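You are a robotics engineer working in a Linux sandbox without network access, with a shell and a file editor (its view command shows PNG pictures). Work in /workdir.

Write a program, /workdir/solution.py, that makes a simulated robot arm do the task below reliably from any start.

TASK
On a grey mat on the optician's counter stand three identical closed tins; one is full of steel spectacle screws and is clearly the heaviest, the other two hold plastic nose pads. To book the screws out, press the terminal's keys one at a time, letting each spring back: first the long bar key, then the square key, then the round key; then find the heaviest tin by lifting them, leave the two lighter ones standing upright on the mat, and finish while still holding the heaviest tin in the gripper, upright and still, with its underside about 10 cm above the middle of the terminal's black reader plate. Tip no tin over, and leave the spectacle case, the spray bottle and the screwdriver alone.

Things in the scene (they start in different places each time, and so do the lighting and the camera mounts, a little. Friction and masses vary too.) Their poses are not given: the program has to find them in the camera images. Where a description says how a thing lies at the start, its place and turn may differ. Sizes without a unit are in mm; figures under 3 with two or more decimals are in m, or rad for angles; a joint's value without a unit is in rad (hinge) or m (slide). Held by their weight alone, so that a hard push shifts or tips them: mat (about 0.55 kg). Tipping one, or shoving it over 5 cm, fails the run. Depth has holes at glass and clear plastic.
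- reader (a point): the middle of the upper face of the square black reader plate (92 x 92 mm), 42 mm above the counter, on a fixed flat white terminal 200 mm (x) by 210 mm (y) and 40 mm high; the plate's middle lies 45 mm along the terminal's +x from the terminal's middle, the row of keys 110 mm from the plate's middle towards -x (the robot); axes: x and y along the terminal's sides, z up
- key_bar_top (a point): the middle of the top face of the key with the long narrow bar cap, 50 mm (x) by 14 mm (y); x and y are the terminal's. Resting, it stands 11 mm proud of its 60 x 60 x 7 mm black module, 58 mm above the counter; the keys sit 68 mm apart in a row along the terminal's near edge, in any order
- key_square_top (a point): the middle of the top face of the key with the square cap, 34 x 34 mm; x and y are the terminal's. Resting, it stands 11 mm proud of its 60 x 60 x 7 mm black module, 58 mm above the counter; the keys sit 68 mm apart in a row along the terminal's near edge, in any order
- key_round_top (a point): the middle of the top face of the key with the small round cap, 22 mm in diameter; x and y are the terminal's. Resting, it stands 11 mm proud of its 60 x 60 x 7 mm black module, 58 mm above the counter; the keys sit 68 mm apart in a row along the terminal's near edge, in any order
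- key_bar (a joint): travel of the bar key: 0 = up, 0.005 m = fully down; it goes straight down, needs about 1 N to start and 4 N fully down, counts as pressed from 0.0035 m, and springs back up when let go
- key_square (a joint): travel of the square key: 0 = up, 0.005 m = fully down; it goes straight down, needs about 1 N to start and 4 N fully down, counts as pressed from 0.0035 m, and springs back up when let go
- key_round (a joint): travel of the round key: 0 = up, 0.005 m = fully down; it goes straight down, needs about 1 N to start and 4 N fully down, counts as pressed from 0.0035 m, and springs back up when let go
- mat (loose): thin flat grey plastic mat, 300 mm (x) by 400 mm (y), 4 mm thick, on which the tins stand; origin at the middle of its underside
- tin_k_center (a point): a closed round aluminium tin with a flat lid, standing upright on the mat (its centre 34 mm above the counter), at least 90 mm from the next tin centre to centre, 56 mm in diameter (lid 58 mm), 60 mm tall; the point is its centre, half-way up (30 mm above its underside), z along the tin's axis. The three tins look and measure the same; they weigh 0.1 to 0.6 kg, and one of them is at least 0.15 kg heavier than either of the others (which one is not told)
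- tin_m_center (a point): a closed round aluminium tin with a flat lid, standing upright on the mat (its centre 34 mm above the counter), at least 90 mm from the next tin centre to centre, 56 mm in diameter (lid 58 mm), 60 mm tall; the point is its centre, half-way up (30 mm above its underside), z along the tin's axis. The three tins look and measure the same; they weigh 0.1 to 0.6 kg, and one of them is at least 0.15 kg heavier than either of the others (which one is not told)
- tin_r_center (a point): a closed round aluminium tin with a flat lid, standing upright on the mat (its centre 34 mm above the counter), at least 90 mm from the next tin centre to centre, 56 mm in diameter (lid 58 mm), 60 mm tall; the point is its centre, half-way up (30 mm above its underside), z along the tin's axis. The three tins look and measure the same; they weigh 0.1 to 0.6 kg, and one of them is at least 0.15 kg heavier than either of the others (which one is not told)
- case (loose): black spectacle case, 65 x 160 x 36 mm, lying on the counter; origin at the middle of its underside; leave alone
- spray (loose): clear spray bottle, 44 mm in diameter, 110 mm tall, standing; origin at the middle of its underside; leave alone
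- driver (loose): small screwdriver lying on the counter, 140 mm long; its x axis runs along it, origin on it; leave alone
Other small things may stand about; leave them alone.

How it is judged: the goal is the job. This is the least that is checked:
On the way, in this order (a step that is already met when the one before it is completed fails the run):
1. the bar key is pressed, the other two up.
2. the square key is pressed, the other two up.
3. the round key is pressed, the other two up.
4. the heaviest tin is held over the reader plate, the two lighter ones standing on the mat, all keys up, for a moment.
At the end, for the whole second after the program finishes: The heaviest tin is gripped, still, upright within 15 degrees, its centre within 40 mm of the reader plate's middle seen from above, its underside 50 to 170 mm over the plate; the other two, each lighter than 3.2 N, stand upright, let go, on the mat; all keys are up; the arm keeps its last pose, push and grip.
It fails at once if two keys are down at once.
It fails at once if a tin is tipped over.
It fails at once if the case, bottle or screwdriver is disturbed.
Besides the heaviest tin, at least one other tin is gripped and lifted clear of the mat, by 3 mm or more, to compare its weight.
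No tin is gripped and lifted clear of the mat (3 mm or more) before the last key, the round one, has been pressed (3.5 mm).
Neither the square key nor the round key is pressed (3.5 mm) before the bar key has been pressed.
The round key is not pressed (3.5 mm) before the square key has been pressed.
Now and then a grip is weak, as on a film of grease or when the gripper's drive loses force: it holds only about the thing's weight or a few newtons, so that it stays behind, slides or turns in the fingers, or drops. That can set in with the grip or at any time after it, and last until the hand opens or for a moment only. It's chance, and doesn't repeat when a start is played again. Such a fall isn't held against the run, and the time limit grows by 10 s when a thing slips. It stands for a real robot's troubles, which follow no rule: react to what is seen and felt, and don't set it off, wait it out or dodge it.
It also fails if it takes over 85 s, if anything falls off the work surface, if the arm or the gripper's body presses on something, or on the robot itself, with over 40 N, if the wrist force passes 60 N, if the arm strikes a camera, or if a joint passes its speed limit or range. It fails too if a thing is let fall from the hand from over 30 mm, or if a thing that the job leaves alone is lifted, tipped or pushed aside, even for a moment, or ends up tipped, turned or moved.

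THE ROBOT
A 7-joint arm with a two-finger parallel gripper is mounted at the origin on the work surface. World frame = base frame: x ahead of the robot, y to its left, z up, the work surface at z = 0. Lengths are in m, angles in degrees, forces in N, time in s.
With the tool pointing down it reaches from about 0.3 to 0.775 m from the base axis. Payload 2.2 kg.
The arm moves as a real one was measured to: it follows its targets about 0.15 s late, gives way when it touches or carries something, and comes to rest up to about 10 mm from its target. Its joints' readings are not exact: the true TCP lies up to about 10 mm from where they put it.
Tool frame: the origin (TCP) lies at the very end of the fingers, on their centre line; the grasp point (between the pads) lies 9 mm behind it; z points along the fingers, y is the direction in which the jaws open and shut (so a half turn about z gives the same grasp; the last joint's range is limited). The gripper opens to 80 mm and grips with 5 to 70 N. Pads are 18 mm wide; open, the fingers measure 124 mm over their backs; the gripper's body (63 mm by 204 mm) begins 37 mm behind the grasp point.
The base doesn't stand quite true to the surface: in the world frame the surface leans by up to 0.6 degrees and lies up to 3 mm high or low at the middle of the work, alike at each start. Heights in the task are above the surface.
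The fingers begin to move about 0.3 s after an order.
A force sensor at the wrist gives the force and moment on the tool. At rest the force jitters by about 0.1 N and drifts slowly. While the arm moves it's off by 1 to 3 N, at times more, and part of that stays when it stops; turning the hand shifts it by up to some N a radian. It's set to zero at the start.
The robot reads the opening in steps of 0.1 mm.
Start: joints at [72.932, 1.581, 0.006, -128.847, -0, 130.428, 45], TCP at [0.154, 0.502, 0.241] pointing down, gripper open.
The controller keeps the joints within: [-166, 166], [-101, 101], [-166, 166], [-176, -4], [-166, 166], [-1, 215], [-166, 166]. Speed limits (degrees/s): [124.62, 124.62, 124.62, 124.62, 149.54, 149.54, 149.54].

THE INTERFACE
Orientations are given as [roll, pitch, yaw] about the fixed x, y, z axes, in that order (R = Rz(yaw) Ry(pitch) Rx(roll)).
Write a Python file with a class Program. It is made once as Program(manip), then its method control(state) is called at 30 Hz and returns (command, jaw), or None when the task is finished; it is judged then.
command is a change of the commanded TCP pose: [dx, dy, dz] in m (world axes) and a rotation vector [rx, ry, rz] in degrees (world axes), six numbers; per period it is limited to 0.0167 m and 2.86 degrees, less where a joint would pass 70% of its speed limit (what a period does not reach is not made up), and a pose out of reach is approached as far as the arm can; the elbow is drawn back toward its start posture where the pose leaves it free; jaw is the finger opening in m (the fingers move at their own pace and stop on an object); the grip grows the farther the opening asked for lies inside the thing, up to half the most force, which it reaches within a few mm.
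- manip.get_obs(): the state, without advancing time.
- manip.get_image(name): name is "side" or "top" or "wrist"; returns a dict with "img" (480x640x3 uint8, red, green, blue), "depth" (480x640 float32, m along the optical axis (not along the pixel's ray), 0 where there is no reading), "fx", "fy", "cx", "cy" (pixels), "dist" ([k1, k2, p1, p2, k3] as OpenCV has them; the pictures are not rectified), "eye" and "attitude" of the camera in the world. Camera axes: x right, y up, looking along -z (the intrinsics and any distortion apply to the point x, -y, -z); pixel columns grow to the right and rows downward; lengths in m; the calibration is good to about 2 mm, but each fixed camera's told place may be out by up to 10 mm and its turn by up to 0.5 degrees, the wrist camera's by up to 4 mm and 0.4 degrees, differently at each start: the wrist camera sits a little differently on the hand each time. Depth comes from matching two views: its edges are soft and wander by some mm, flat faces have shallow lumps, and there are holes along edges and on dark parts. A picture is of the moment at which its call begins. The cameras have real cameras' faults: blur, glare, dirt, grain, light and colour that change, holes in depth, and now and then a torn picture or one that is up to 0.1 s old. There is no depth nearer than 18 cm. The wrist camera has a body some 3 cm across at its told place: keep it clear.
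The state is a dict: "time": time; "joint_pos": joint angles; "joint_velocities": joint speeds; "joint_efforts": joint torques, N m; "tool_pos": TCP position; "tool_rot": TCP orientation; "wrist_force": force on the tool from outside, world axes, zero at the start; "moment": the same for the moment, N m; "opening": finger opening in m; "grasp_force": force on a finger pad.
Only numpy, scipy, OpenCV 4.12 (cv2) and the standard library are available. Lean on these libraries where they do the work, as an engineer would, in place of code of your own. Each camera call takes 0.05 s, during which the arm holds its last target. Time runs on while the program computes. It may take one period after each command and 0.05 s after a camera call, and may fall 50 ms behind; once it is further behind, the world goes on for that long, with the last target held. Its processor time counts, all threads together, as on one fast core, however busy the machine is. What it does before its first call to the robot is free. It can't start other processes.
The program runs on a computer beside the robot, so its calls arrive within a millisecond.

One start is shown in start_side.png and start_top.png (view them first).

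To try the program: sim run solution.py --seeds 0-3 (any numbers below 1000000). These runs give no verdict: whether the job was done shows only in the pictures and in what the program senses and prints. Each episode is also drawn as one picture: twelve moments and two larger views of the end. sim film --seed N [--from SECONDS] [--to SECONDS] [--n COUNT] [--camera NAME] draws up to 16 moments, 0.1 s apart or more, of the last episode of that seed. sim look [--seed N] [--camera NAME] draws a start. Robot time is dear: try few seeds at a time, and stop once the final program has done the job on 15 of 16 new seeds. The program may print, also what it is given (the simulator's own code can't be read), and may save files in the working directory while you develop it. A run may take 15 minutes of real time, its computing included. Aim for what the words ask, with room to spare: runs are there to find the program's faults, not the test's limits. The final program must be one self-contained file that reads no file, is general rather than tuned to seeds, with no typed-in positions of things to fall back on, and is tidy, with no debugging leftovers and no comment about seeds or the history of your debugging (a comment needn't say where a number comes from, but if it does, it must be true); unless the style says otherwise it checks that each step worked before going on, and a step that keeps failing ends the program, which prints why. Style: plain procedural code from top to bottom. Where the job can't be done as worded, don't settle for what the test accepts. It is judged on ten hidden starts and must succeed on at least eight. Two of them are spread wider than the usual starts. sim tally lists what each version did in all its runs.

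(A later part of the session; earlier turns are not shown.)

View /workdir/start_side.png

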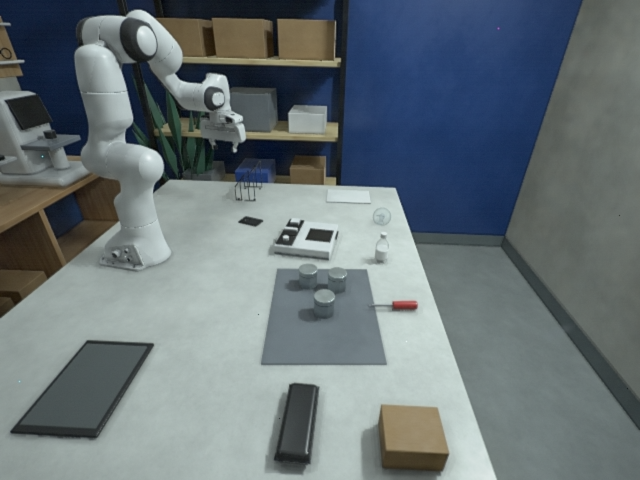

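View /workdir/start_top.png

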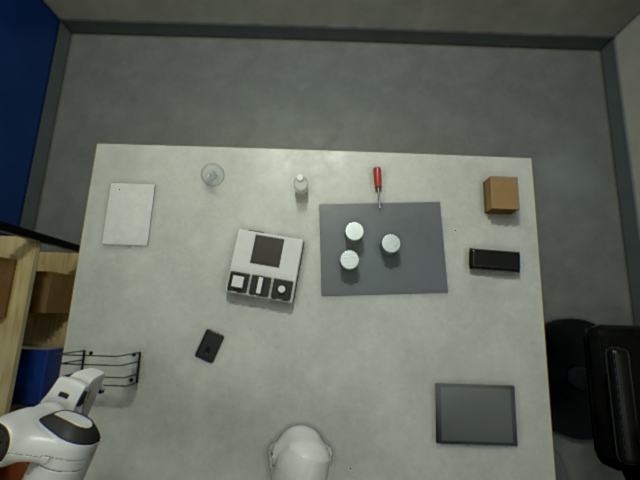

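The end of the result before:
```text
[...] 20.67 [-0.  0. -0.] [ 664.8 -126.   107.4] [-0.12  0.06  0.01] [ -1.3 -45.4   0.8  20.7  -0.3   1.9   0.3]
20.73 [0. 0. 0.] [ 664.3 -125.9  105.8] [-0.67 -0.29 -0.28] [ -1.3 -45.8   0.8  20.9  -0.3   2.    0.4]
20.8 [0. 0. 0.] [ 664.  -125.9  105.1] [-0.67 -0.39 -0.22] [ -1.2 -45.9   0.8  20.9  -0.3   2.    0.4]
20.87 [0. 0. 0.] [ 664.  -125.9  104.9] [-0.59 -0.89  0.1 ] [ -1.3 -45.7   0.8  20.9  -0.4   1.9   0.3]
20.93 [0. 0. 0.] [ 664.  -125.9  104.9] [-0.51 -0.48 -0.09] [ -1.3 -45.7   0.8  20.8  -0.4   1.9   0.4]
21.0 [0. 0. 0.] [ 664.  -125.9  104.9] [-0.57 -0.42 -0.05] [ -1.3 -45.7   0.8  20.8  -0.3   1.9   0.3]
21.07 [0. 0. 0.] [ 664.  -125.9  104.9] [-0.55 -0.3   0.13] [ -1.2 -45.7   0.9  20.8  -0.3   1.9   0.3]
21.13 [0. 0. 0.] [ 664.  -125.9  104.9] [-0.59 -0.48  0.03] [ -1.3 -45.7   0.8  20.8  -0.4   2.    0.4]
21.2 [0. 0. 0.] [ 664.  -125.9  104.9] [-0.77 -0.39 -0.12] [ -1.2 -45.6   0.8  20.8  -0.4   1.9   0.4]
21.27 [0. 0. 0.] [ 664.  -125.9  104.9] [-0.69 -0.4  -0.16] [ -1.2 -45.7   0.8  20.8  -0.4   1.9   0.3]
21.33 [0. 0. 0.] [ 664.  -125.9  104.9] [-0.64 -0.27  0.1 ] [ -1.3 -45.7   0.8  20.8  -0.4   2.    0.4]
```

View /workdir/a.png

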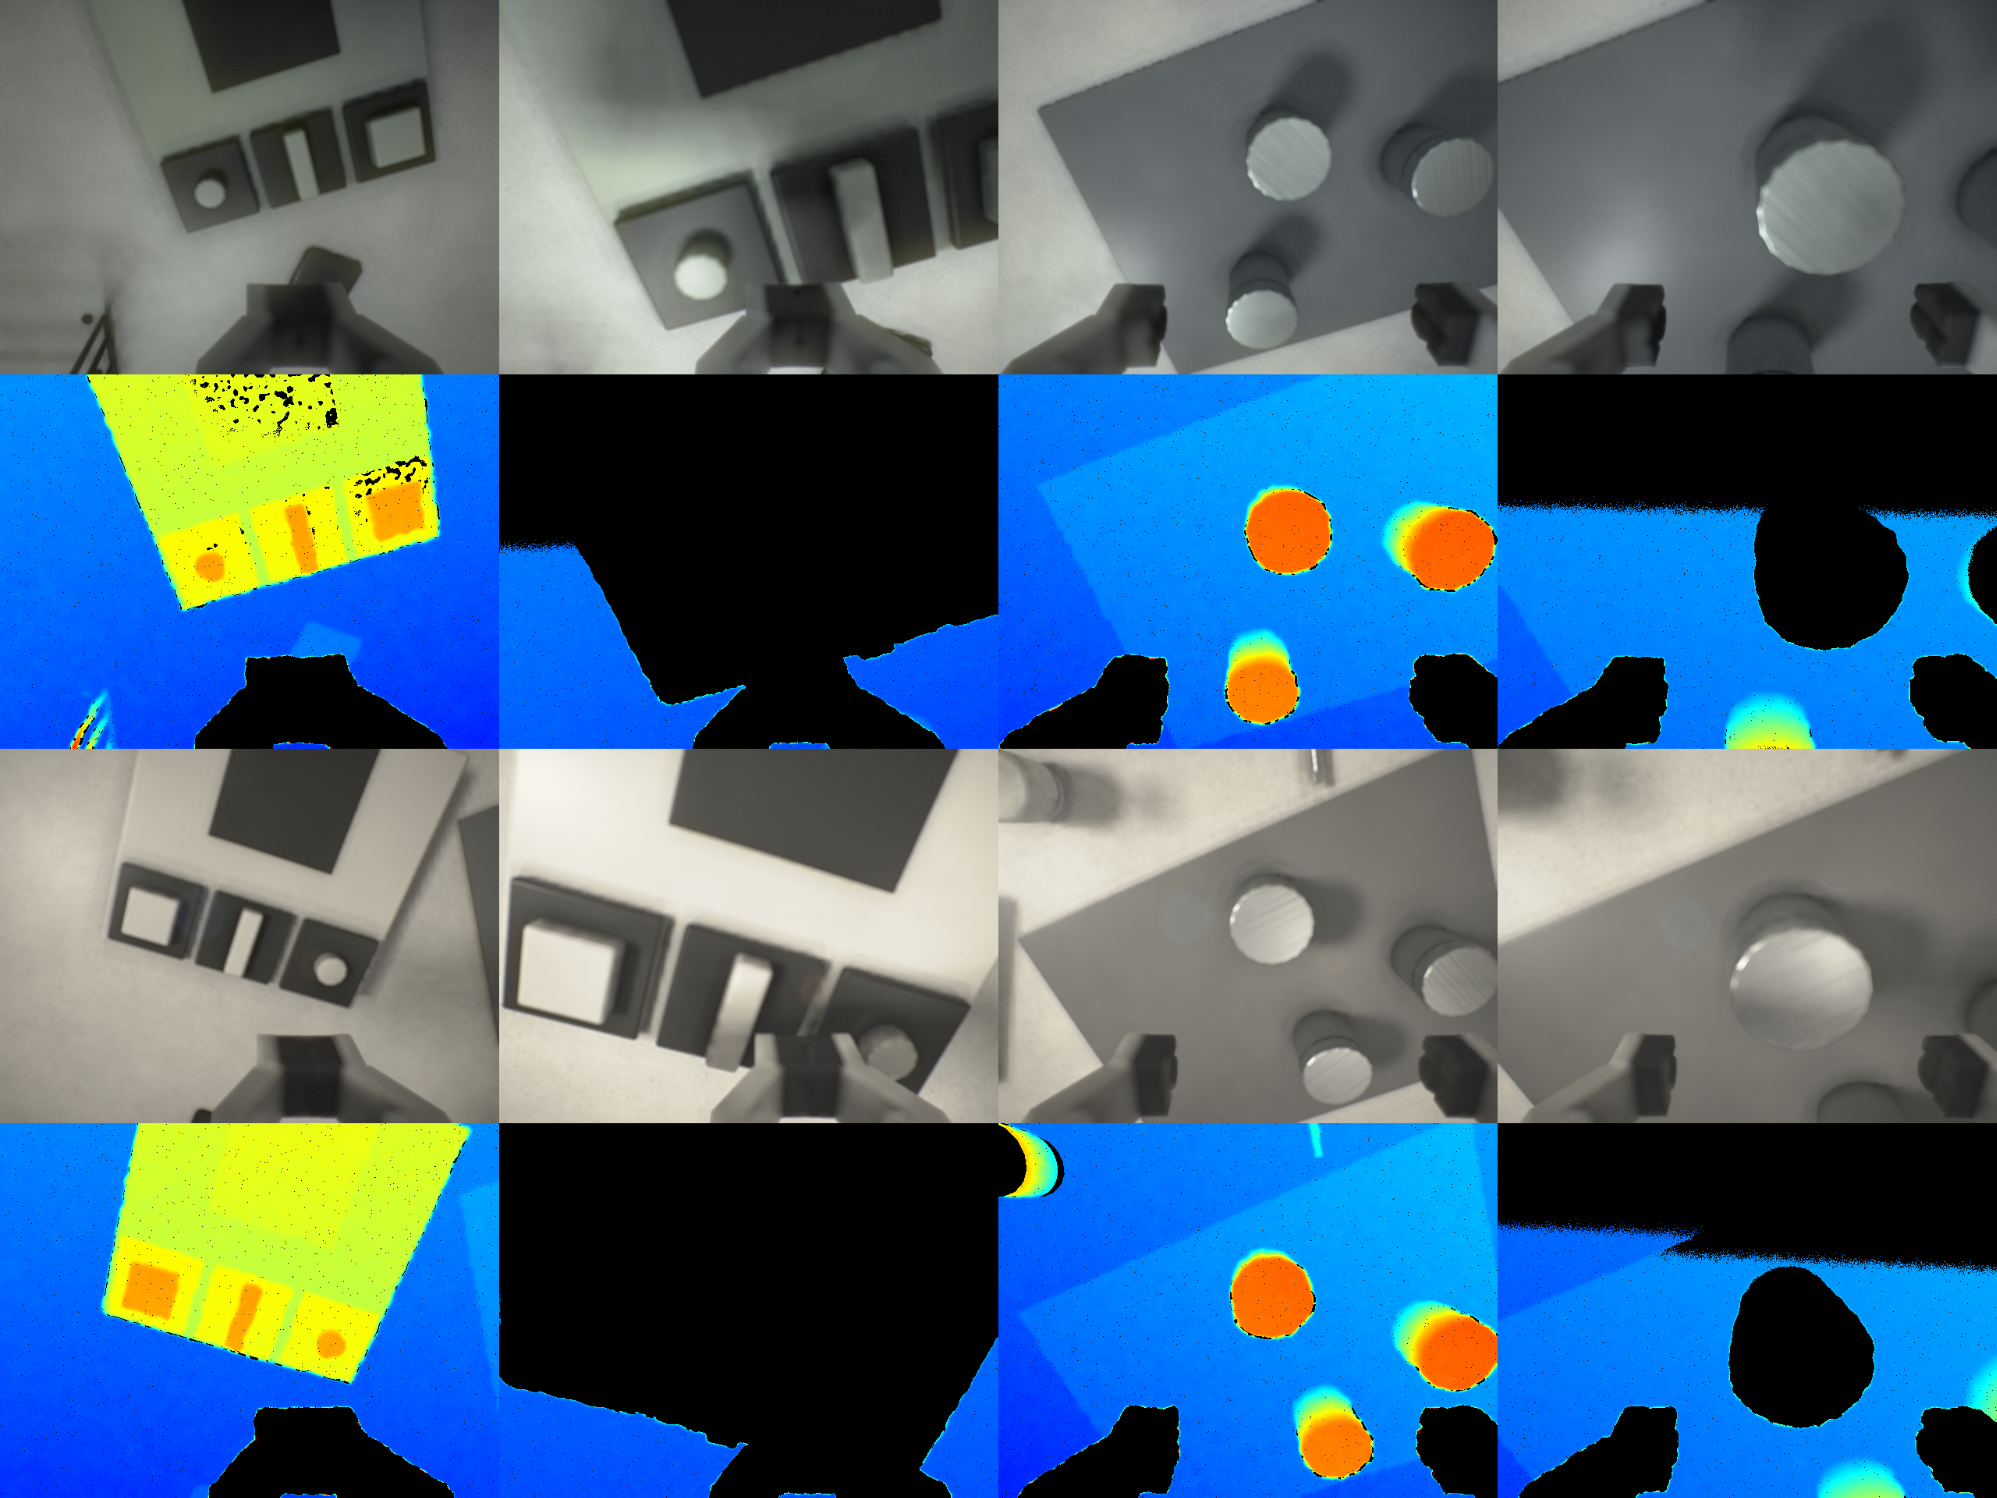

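```bash
cd /workdir; cat > solution.py <<'E'
"""Press the bar, square and round keys, weigh the tins, hold the heaviest over the reader.

The job is the procedure do_job near the end. Procedures that move the arm are
generators which yield one command per control period. Units: m, degrees, N, s.
"""
from collections import deque
from types import SimpleNamespace

import cv2
import numpy as np
from scipy.spatial.transform import Rotation

PERIOD = 1 / 30
UP = np.array([0.0, 0.0, 1.0])

# The things.
TERMINAL_HEIGHT = 0.040
TERMINAL_TO_KEYS = 0.065
KEYS_TO_READER = 0.110
READER_HEIGHT = 0.042
KEY_HEIGHT = 0.058
KEY_PITCH = 0.068
KEY_TRAVEL = 0.005
KEY_CAPS = {"bar": (0.014, 0.050), "square": (0.034, 0.034), "round": (0.022, 0.022)}
TIN_HEIGHT = 0.060
TIN_RADIUS = 0.029

# The arm.
LAG_PERIODS = 5
TRIM_GAIN = 3.5                 # per second, on the pose error
TRIM_ALL = np.ones(6)
TRIM_LEVEL = np.array([1, 1, 0, 1, 1, 1])
TRIM_NONE = np.zeros(6)
JAW_OPEN = 0.080
JAW_GRIP = 0.040
JAW_SHUT = 0.0
FORCE_LIMIT = 30.0

# The job.
LOOK_HEIGHT = 0.135             # of the TCP over what the wrist camera looks at
PRESS_FORCE = 7.0
GRIP_DEPTH = 0.028              # of the TCP under the lid
WEIGH_LIFT = 0.025
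CLEAR_LEAD = 1.0                # by which the heaviest tin must outweigh the next
HOLD_HEIGHT = 0.100
TRIES = 3


class Failure(Exception):
    """The job cannot go on."""


# ---------------------------------------------------------------- geometry

def heading(yaw):
    return np.array([np.cos(np.radians(yaw)), np.sin(np.radians(yaw)), 0.0])


def bearing(vector):
    return np.degrees(np.arctan2(vector[1], vector[0]))


def flat_distance(a, b):
    return np.linalg.norm((a - b)[..., :2], axis=-1)


def at_height(point, z):
    return np.array([point[0], point[1], z])


def rotation(angles):
    return Rotation.from_euler("xyz", angles, degrees=True)


# ---------------------------------------------------------------- seeing

def take_view(arm, camera):
    """World points of a camera's pixels and their heights over the counter (NaN in holes)."""
    shots = [arm.manip.get_image(camera) for _ in range(3)]
    shot = shots[-1]
    if camera not in arm.rays:
        matrix = np.array([[shot["fx"], 0, shot["cx"]], [0, shot["fy"], shot["cy"]], [0, 0, 1]])
        rows, columns = np.indices(shot["depth"].shape, dtype=np.float32)
        pixels = np.dstack([columns, rows])
        ideal = cv2.undistortPoints(pixels.reshape(-1, 1, 2), matrix, np.asarray(shot["dist"]))
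        arm.rays[camera] = np.dstack([ideal.reshape(pixels.shape), np.ones_like(rows)]) * [1, -1, -1]
    low, middle, high = np.sort([s["depth"] for s in shots], axis=0)
    depth = cv2.medianBlur(np.where(middle > 0, middle, high), 3)
    depth[depth <= 0] = np.nan
    points = (arm.rays[camera] * depth[..., None]) @ rotation(shot["attitude"]).as_matrix().T
    points += shot["eye"]

    sample = points[::6, ::6].reshape(-1, 3)
    sample = sample[(np.abs(sample[:, 2]) < 0.025) & (np.linalg.norm(sample, axis=1) < 0.9)]
    plane = np.zeros(3)
    if len(sample) > 200:
        basis = np.c_[sample[:, :2], np.ones(len(sample))]
        for tolerance in (0.025, 0.012, 0.008, 0.006):
            near = np.abs(basis @ plane - sample[:, 2]) < tolerance
            plane = np.linalg.lstsq(basis[near], sample[near, 2], rcond=None)[0]
    height = points[..., 2] - points[..., :2] @ plane[:2] - plane[2]
    return SimpleNamespace(points=points, height=height,
                           grey=cv2.cvtColor(shot["img"], cv2.COLOR_RGB2GRAY))


def find_patches(view, mask):
    """The connected parts of a mask, each measured by its outline seen from above."""
    joined = cv2.morphologyEx(mask.astype(np.uint8), cv2.MORPH_CLOSE, np.ones((3, 3)))
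    joined = cv2.morphologyEx(joined, cv2.MORPH_OPEN, np.ones((3, 3)))
    count, labels, stats, _ = cv2.connectedComponentsWithStats(joined)
    patches = []
    for label in range(1, count):
        left, top, width, height, _ = stats[label]
        box = np.s_[top:top + height, left:left + width]
        points = view.points[box][(labels[box] == label) & mask[box]]
        if len(points) < 30:
            continue
        outline = cv2.convexHull((points[:, :2] * 1000).astype(np.float32))
        moments = cv2.moments(outline)
        if moments["m00"] < 100:
            continue
        _, sides, angle = cv2.minAreaRect(outline)
        middle = np.array([moments["m10"], moments["m01"]]) / moments["m00"] / 1000
        patches.append(SimpleNamespace(centre=at_height(middle, np.median(points[:, 2])),
                                       sides=np.sort(sides) / 1000, angle=angle,
                                       area=moments["m00"] / 1e6))
    return patches


def within_reach(point):
    return 0.25 < np.hypot(point[0], point[1]) < 0.82


def find_terminal(view):
    """Roughly, the middle of the key row and the terminal's yaw; None if it isn't seen."""
    best, best_contrast = None, 1.3
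    for patch in find_patches(view, (view.height > 0.025) & (view.height < 0.07)):
        if not (within_reach(patch.centre) and 0.15 < patch.sides[0] and patch.sides[1] < 0.27):
            continue
        nearby = (flat_distance(view.points, patch.centre) < 0.15) & (view.height > 0.025)
        offsets, grey = view.points[nearby] - patch.centre, view.grey[nearby]
        for yaw in patch.angle + np.array([-180, -90, 0, 90]):
            if heading(yaw) @ patch.centre < -0.1:
                continue
            x, y = offsets @ heading(yaw), np.abs(offsets @ heading(yaw + 90))
            key_row = (np.abs(x + TERMINAL_TO_KEYS) < 0.028) & (y < 0.095)
            plate = (np.abs(x + TERMINAL_TO_KEYS - KEYS_TO_READER) < 0.04) & (y < 0.04)
            white = (np.abs(x - 0.03) < 0.06) & (y > 0.055) & (y < 0.095)
            if key_row.any() and white.any():
                contrast = grey[white].mean() / (grey[key_row | plate].mean() + 1)
                if contrast > best_contrast:
                    row = at_height(patch.centre - TERMINAL_TO_KEYS * heading(yaw), KEY_HEIGHT)
                    best, best_contrast = (row, yaw), contrast
    return best


def find_keys(view, row):
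    """The tops of the three key caps by name; None unless they form a proper row."""
    nearby = (flat_distance(view.points, row) < 0.12) & (np.abs(view.height - KEY_HEIGHT) < 0.03)
    if nearby.sum() < 1000:
        return None
    cap_level = np.percentile(view.height[nearby], 97)
    patches = find_patches(view, nearby & (view.height > cap_level - 0.005))
    keys = {}
    for name, sides in KEY_CAPS.items():
        misfits = [np.abs(patch.sides - sides).max() for patch in patches]
        if not misfits or min(misfits) > 0.008:
            return None
        keys[name] = patches.pop(int(np.argmin(misfits))).centre
    tops = np.array(list(keys.values()))
    spread = np.sort(flat_distance(tops, tops.mean(axis=0)))
    return keys if np.abs(spread - [0, KEY_PITCH, KEY_PITCH]).max() < 0.005 else None


def find_lids(view, floor=0.0):
    """The middles of the lids of upright tins that stand about `floor` over the counter."""
    level = floor + TIN_HEIGHT
    lids = []
    for patch in find_patches(view, (view.height > level - 0.012) & (view.height < level + 0.02)):
        sized = np.abs(patch.sides - 2 * TIN_RADIUS).max() < 0.016
        if sized and patch.area < 0.9 * patch.sides.prod() and within_reach(patch.centre):
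            inside = view.height[flat_distance(view.points, patch.centre) < 0.7 * TIN_RADIUS]
            if len(inside) > 10 and np.ptp(np.percentile(inside, [25, 90])) < 0.012:
                lids.append(patch.centre)
    return lids


def survey(arm):
    """Find the terminal, the tins and all else that stands up, with the fixed cameras."""
    terminal, lids, raised = None, [], []
    for camera in ("top", "side") * TRIES:
        view = take_view(arm, camera)
        terminal = terminal or find_terminal(view)
        lids += [at_height(lid, TIN_HEIGHT) for lid in find_lids(view)
                 if all(flat_distance(lid, known) > 2 * TIN_RADIUS for known in lids)]
        if camera == "top":
            standing = (view.height > 0.02) & (view.height < 0.2)
            raised = np.c_[view.points[standing][:, :2], view.height[standing]]
        if terminal:
            middle = terminal[0] + TERMINAL_TO_KEYS * heading(terminal[1])
            lids = [lid for lid in lids if flat_distance(lid, middle) > 0.125]
        if terminal and len(lids) >= 3:
            break
    else:
        raise Failure(f"found {len(lids)} tins and {'the' if terminal else 'no'} terminal")
    while len(lids) > 3:
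        lids.pop(int(np.argmax(flat_distance(np.array(lids), np.median(lids, axis=0)))))
    for lid in lids:
        raised = raised[flat_distance(raised, lid) > TIN_RADIUS + 0.015]
    return terminal, lids, raised


# ---------------------------------------------------------------- moving

def step(arm, position, yaw, trim=TRIM_ALL):
    """One period: pass on the new goal, and trim away the error that joint friction leaves."""
    force = np.linalg.norm(arm.state["wrist_force"])
    if force > FORCE_LIMIT:
        raise Failure(f"the hand ran into something ({force:.0f} N)")
    due_position, due_yaw = arm.goals[0]
    turn = rotation([180, 0, due_yaw]) * rotation(arm.state["tool_rot"]).inv()
    error = np.r_[due_position - arm.state["tool_pos"], turn.as_rotvec(degrees=True)]
    change = np.r_[position - arm.position, 0, 0, yaw - arm.yaw]
    arm.position, arm.yaw = position, yaw
    arm.goals.append((position, yaw))
    yield change + TRIM_GAIN * PERIOD * trim * error


def rest(arm, seconds):
    """Keep still; returns the mean upward force on the hand."""
    forces = []
    for _ in range(round(seconds / PERIOD)):
        yield from step(arm, arm.position, arm.yaw, TRIM_NONE)
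        forces.append(arm.state["wrist_force"][2])
    return np.mean(forces)


def move(arm, position, yaw=None, speed=0.25, trim=TRIM_ALL):
    """A straight minimum-jerk move with the tool pointing down."""
    start, start_yaw = arm.position, arm.yaw
    turn = 0 if yaw is None else yaw - start_yaw
    length = np.linalg.norm(position - start)
    seconds = max(0.35 + length / speed, 0.3 + abs(turn) / 60, abs(turn) / 44)
    for u in np.linspace(0, 1, round(seconds / PERIOD) + 1)[1:]:
        share = u ** 3 * (10 - 15 * u + 6 * u * u)
        yield from step(arm, start + share * (position - start), start_yaw + share * turn, trim)


def settle(arm, tolerance=0.001):
    """Trim until the TCP stays at its goal."""
    steady = 0
    for _ in range(round(1.2 / PERIOD)):
        yield from step(arm, arm.position, arm.yaw)
        miss = np.linalg.norm(arm.position - arm.state["tool_pos"])
        steady = steady + 1 if miss < tolerance else 0
        if steady == 3:
            return
    if miss > 0.01:
        raise Failure(f"the arm stays {miss * 1000:.0f} mm short of {arm.position.round(3)}")


def lower_until(arm, force, lowest, speed):
    """Go down until the upward force on the hand reaches `force`; False if it never does."""
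    recent = deque(maxlen=3)
    while arm.state["tool_pos"][2] > lowest and arm.position[2] > lowest - 0.02:
        yield from step(arm, arm.position - UP * speed * PERIOD, arm.yaw, TRIM_LEVEL)
        recent.append(arm.state["wrist_force"][2])
        if len(recent) == 3 and min(recent) > force:
            return True
    return False


def set_jaw(arm, opening):
    """Order an opening and wait until the fingers stop."""
    arm.jaw = opening
    yield from rest(arm, 0.4)
    for _ in range(20):
        before = arm.state["opening"]
        yield from rest(arm, 0.1)
        if abs(arm.state["opening"] - before) < 0.0003:
            return


def look_down_on(arm, point, yaw, attempt=0):
    """Take a wrist view from over a point; later attempts use other viewpoints."""
    shift = attempt * (0.015 * heading(yaw + 120 * attempt) + 0.02 * UP)
    yield from move(arm, point + LOOK_HEIGHT * UP + shift, yaw)
    yield from settle(arm, 0.003)
    yield from rest(arm, 0.2)
    view = take_view(arm, "wrist")
    view.points -= arm.camera_error @ [heading(yaw), heading(yaw + 90)]
    return view


# ---------------------------------------------------------------- the keys

def look_at_keys(arm, row, yaw):
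    for attempt in range(TRIES):
        keys = find_keys((yield from look_down_on(arm, row, yaw, attempt)), row)
        if keys:
            return keys
    raise Failure("the wrist camera does not see three raised key caps")


def locate_keys(arm, row, yaw):
    """The key tops, the reader plate's middle and the terminal's yaw.

    The wrist camera's mounting error turns with the hand, so two looks a
    quarter turn apart measure it. All later looks are corrected by it.
    """
    across = yield from look_at_keys(arm, row, yaw + 90)
    along = yield from look_at_keys(arm, row, yaw)
    axes_across = np.array([heading(yaw + 90), heading(yaw + 180)])
    axes_along = np.array([heading(yaw), heading(yaw + 90)])
    shift = np.mean([across[name] - along[name] for name in KEY_CAPS], axis=0)
    arm.camera_error = np.linalg.solve((axes_across - axes_along)[:, :2].T, shift[:2])
    keys = {name: top - arm.camera_error @ axes_along for name, top in along.items()}

    tops = sorted(keys.values(), key=lambda top: top @ heading(yaw + 90))
    yaw += (bearing(tops[2] - tops[0]) - 90 - yaw + 180) % 360 - 180
    reader = np.mean(tops, axis=0) + KEYS_TO_READER * heading(yaw) + (READER_HEIGHT - KEY_HEIGHT) * UP
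    return keys, reader, yaw


def press_key(arm, name, top, yaw):
    """Push a key to its stop with the shut fingers and let it go."""
    hover = top + 0.012 * UP
    for _ in range(TRIES):
        yield from move(arm, hover, yaw, speed=0.15)
        yield from settle(arm)
        free = yield from rest(arm, 0.2)
        yield from lower_until(arm, free + PRESS_FORCE, top[2] - 0.015, 0.018)
        push = (yield from rest(arm, 0.2)) - free
        depth = top[2] - arm.state["tool_pos"][2]
        yield from move(arm, hover + 0.012 * UP, speed=0.15, trim=TRIM_LEVEL)
        yield from rest(arm, 0.1)
        if push > 5.0 and abs(depth - KEY_TRAVEL) < 0.007:
            print(f"pressed the {name} key with {push:.1f} N")
            return
    raise Failure(f"the {name} key does not go down to its stop")


# ---------------------------------------------------------------- the tins

def choose_yaw(arm, lid, obstacles, reader):
    """The hand's yaw that gives fingers, body and camera room, with little turning."""
    # Each part: middle along tool x, half sizes along tool x and y, underside over the TCP.
    parts = ((0.0, 0.012, 0.062, 0.0), (0.0, 0.032, 0.102, 0.046), (0.066, 0.02, 0.04, 0.07))
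    offsets = obstacles[flat_distance(obstacles, lid) < 0.2] - (lid - GRIP_DEPTH * UP)
    best_yaw, best_score = None, -np.inf
    for yaw in range(-180, 181, 5):
        if not all(-105 < yaw - bearing(place) < 150 for place in (lid, reader)):
            continue
        x, y = offsets @ heading(yaw), offsets @ heading(yaw + 90)
        room = 0.03
        for middle, half_x, half_y, underside in parts:
            gaps = np.maximum(np.abs(x - middle) - half_x, np.abs(y) - half_y)
            room = gaps[offsets[:, 2] > underside - 0.01].min(initial=room)
        score = room - 0.0001 * abs(yaw - arm.yaw)
        if score > best_score:
            best_yaw, best_score = yaw, score
    return best_yaw


def obstacles_for(scene, tin):
    """Points on everything that stands up, apart from this tin."""
    rims = [other.lid + TIN_RADIUS * heading(angle)
            for other in scene.tins if other is not tin for angle in range(0, 360, 15)]
    return np.vstack([scene.raised, rims])


def locate_tin(arm, scene, tin):
    """Hover over a tin, turned for the grip, and update its place from the wrist view."""
    others = [other.lid for other in scene.tins if other is not tin]
    misses = 0
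    for _ in range(2 * TRIES):
        yaw = choose_yaw(arm, tin.lid, obstacles_for(scene, tin), scene.reader)
        view = yield from look_down_on(arm, tin.lid, yaw, misses)
        lids = [lid for lid in find_lids(view) + find_lids(view, TERMINAL_HEIGHT)
                if all(flat_distance(lid, other) > 0.04 for other in others)]
        if not lids:
            misses += 1
            continue
        expected = tin.lid
        tin.lid = min(lids, key=lambda lid: flat_distance(lid, expected))
        if flat_distance(tin.lid, expected) < 0.03:
            return
    raise Failure("the wrist camera does not find the tin standing upright")


def holds_tin(arm):
    return abs(arm.state["opening"] - 2 * TIN_RADIUS) < 0.005 and arm.state["grasp_force"] > 15


def let_go(arm, tin):
    """Open the hand and rise clear of the tin."""
    yield from set_jaw(arm, JAW_OPEN)
    if arm.state["opening"] < JAW_OPEN - 0.005:
        raise Failure("the gripper does not open")
    yield from move(arm, at_height(arm.position, max(arm.position[2], tin.lid[2] + 0.06)))


def set_down(arm, tin, grip):
    """Lower the tin until it stands and let go; returns how far it had to come down."""
    start = arm.state["tool_pos"][2]
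    landed = yield from lower_until(arm, grip.free + 1.0, grip.position[2] - 0.008, 0.03)
    if holds_tin(arm) and not landed:
        raise Failure("nothing is felt under the tin")
    way_down = start - arm.state["tool_pos"][2] if landed else 0.0
    yield from let_go(arm, tin)
    return way_down


def lift_tin(arm, scene, tin):
    """Grip a tin and lift it a little; returns the grip, with the weight that is felt."""
    for _ in range(TRIES + 1):
        yield from locate_tin(arm, scene, tin)
        yield from move(arm, tin.lid + 0.012 * UP)
        yield from settle(arm, 0.002)
        yield from move(arm, tin.lid - GRIP_DEPTH * UP, speed=0.1)
        yield from settle(arm)
        grip = SimpleNamespace(position=arm.position, free=(yield from rest(arm, 0.3)))
        yield from set_jaw(arm, JAW_GRIP)
        grip.opening = arm.state["opening"]
        if holds_tin(arm):
            yield from move(arm, grip.position + WEIGH_LIFT * UP, speed=0.06)
            yield from rest(arm, 0.25)
            grip.weight = grip.free - (yield from rest(arm, 0.4))
            if holds_tin(arm):
                return grip
            yield from set_down(arm, tin, grip)
        else:
            yield from let_go(arm, tin)
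        print("the grip did not hold")
    raise Failure("the tin cannot be gripped and lifted")


def lift_heaviest(arm, scene):
    """Weigh tins until one leads clearly; returns it, and its grip if it is still in the hand."""
    def ranking():
        return sorted(scene.tins, key=lambda tin: -np.mean(tin.weights))

    def leader():
        if all(tin.weights for tin in scene.tins):
            first, second, _ = ranking()
            repeats = min(len(first.weights), len(second.weights))
            if np.mean(first.weights) - np.mean(second.weights) > CLEAR_LEAD / repeats:
                return first
        return None

    for _ in range(3 * TRIES):
        doubtful = [tin for tin in scene.tins if not tin.weights] or ranking()[:2]
        tin = min(doubtful, key=lambda t: (len(t.weights), flat_distance(t.lid, arm.position)))
        grip = yield from lift_tin(arm, scene, tin)
        print(f"the tin at {tin.lid[:2].round(3)} weighs {grip.weight:.2f} N")
        tin.weights.append(grip.weight)
        if leader() is tin:
            return tin, grip
        if (yield from set_down(arm, tin, grip)) < WEIGH_LIFT / 2:
            print("it did not hang clear of the mat, so that weight does not count")
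            tin.weights.pop()
        if leader():
            return leader(), None
    raise Failure("no tin is clearly the heaviest")


def carry_to_reader(arm, scene, tin, grip):
    goal = scene.reader + (HOLD_HEIGHT + TIN_HEIGHT - GRIP_DEPTH) * UP
    yield from move(arm, at_height(arm.position, goal[2]))
    yield from move(arm, goal)
    yield from settle(arm, 0.003)
    yield from rest(arm, 0.5)
    take_view(arm, "wrist")
    take_view(arm, "side")
    return holds_tin(arm)


# ---------------------------------------------------------------- the job

def do_job(arm):
    (row, yaw), lids, raised = survey(arm)
    keys, reader, yaw = yield from locate_keys(arm, row, yaw)
    yield from set_jaw(arm, JAW_SHUT)
    for name in ("bar", "square", "round"):
        yield from press_key(arm, name, keys[name], yaw)
    arm.jaw = JAW_OPEN
    yield from look_at_keys(arm, row, yaw)

    tins = [SimpleNamespace(lid=lid, weights=[]) for lid in lids]
    scene = SimpleNamespace(tins=tins, raised=raised, reader=reader)
    tin, grip = yield from lift_heaviest(arm, scene)
    for _ in range(TRIES):
        grip = grip or (yield from lift_tin(arm, scene, tin))
        if (yield from carry_to_reader(arm, scene, tin, grip)):
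            print("holding the heaviest tin over the reader plate")
            return
        grip = None
    raise Failure("the heaviest tin keeps slipping")


class Program:
    def __init__(self, manip):
        state = manip.get_obs()
        position, yaw = np.array(state["tool_pos"]), state["tool_rot"][2]
        self.arm = SimpleNamespace(manip=manip, state=state, position=position, yaw=yaw,
                                   goals=deque([(position, yaw)], maxlen=LAG_PERIODS),
                                   jaw=JAW_OPEN, rays={}, camera_error=np.zeros(2))
        self.job = do_job(self.arm)

    def control(self, state):
        self.arm.state = state
        try:
            return next(self.job), self.arm.jaw
        except StopIteration:
            return None
        except Failure as failure:
            print(f"giving up: {failure}")
            return None
E
cat > devtail.py <<'E'

# ---- development logging
import pickle
_P=Program
class _M:
    def __init__(s,m): s.m=m; s.ims=[]
    def get_obs(s): return s.m.get_obs()
    def get_image(s,n):
        i=s.m.get_image(n); s.ims.append((n,s.t,i)); return i
class Program(_P):
    def __init__(s,m):
        s.mm=_M(m); super().__init__(s.mm); s.log=[]
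    def control(s,st):
        s.mm.t=st['time']
        try: r=super().control(st)
        except Exception:
            import traceback; print(traceback.format_exc()); r=None
        g=s.job; names=[]
        while g is not None and hasattr(g,'gi_code'): names.append(g.gi_code.co_name); g=g.gi_yieldfrom
        s.log.append((st,s.arm.position,s.arm.yaw,s.arm.jaw,'/'.join(names[1:-1])))
        if r is None:
            k=int(abs(s.mm.ims[0][2]['eye'][0])*1e7)%100000
            print('log',k,'camerr',(s.arm.camera_error*1e3).round(1),'t',round(st['time'],1))
            pickle.dump((s.log,s.mm.ims),open(f'/workdir/data/r_{k}.pkl','wb'))
        return r
E
cat > t.py <<'E'
import pickle,glob,time
from solution import *
for f in sorted(glob.glob('data/s_*')):
    d=pickle.load(open(f,'rb'))
    arm=SimpleNamespace(manip=SimpleNamespace(get_image=lambda n:d[n]),rays={})
    for c in('top','side'):
        t=time.process_time();v=take_view(arm,c);T=find_terminal(v);L=find_lids(v)
        print(f,c,T and (T[0].round(3),round(T[1])),sorted([l.round(3).tolist() for l in L]),round(time.process_time()-t,2))
E
python3 t.py; df -h . | tail -1
```

```text
data/s_12740.pkl top (array([0.422, 0.401, 0.058]), -13) [[0.416, 0.393, 0.049], [0.523, -0.178, 0.058], [0.546, -0.041, 0.059], [0.647, -0.187, 0.058]] 0.2
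data/s_12740.pkl side (array([0.414, 0.416, 0.058]), -13) [[0.516, -0.167, 0.06], [0.539, -0.029, 0.059], [0.644, -0.176, 0.061]] 0.09
data/s_14171.pkl top (array([0.423, 0.295, 0.058]), 5) [[0.423, 0.301, 0.055], [0.426, 0.229, 0.056], [0.489, -0.246, 0.066], [0.61, -0.385, 0.067], [0.612, -0.165, 0.068]] 0.09
data/s_14171.pkl side (array([0.427, 0.324, 0.058]), 2) [[0.496, -0.233, 0.052], [0.614, -0.369, 0.054]] 0.08
data/s_20707.pkl top (array([0.477, 0.315, 0.058]), -4) [[0.475, -0.03, 0.064], [0.478, 0.313, 0.057], [0.519, 0.065, 0.063], [0.622, 0.065, 0.067]] 0.09
data/s_20707.pkl side (array([0.481, 0.333, 0.058]), -4) [[0.483, -0.019, 0.063], [0.528, 0.08, 0.061], [0.624, 0.073, 0.062]] 0.08
data/s_30848.pkl top (array([0.427, 0.345, 0.058]), 17) [[0.428, 0.338, 0.046], [0.448, 0.28, 0.048], [0.501, -0.048, 0.051], [0.615, -0.181, 0.051], [0.63, -0.064, 0.055]] 0.1
data/s_30848.pkl side (array([0.441, 0.319, 0.058]), 21) [[0.51, -0.059, 0.058], [0.636, -0.077, 0.058]] 0.07
data/s_64574.pkl top (array([0.513, 0.23 , 0.058]), -17) [[0.514, 0.232, 0.048], [0.519, -0.143, 0.054], [0.553, -0.271, 0.054], [0.606, -0.137, 0.054]] 0.09
data/s_64574.pkl side (array([0.505, 0.229, 0.058]), -14) [[0.512, -0.146, 0.06], [0.55, -0.278, 0.06], [0.608, -0.136, 0.059]] 0.08
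data/s_65401.pkl top (array([0.454, 0.145, 0.058]), -19) [[0.412, -0.319, 0.067], [0.435, 0.079, 0.059], [0.446, -0.188, 0.068], [0.477, 0.208, 0.061], [0.553, -0.139, 0.069]] 0.1
data/s_65401.pkl side (array([0.445, 0.151, 0.058]), -21) [[0.402, -0.313, 0.06], [0.548, -0.132, 0.059]] 0.07
data/s_69973.pkl top (array([0.437, 0.32 , 0.058]), -7) [[0.434, 0.321, 0.053], [0.463, 0.008, 0.061], [0.53, -0.158, 0.057], [0.67, -0.013, 0.057]] 0.09
data/s_69973.pkl side (array([0.431, 0.312, 0.058]), -9) [[0.523, -0.157, 0.068]] 0.06
data/s_77882.pkl top (array([0.558, 0.26 , 0.058]), -17) [[0.54, -0.185, 0.071], [0.625, -0.267, 0.074], [0.671, -0.128, 0.073]] 0.08
data/s_77882.pkl side (array([0.556, 0.272, 0.058]), -15) [[0.541, -0.172, 0.062], [0.674, -0.116, 0.065]] 0.07
/dev/vda        252G  1.8G   80G   3% /
```

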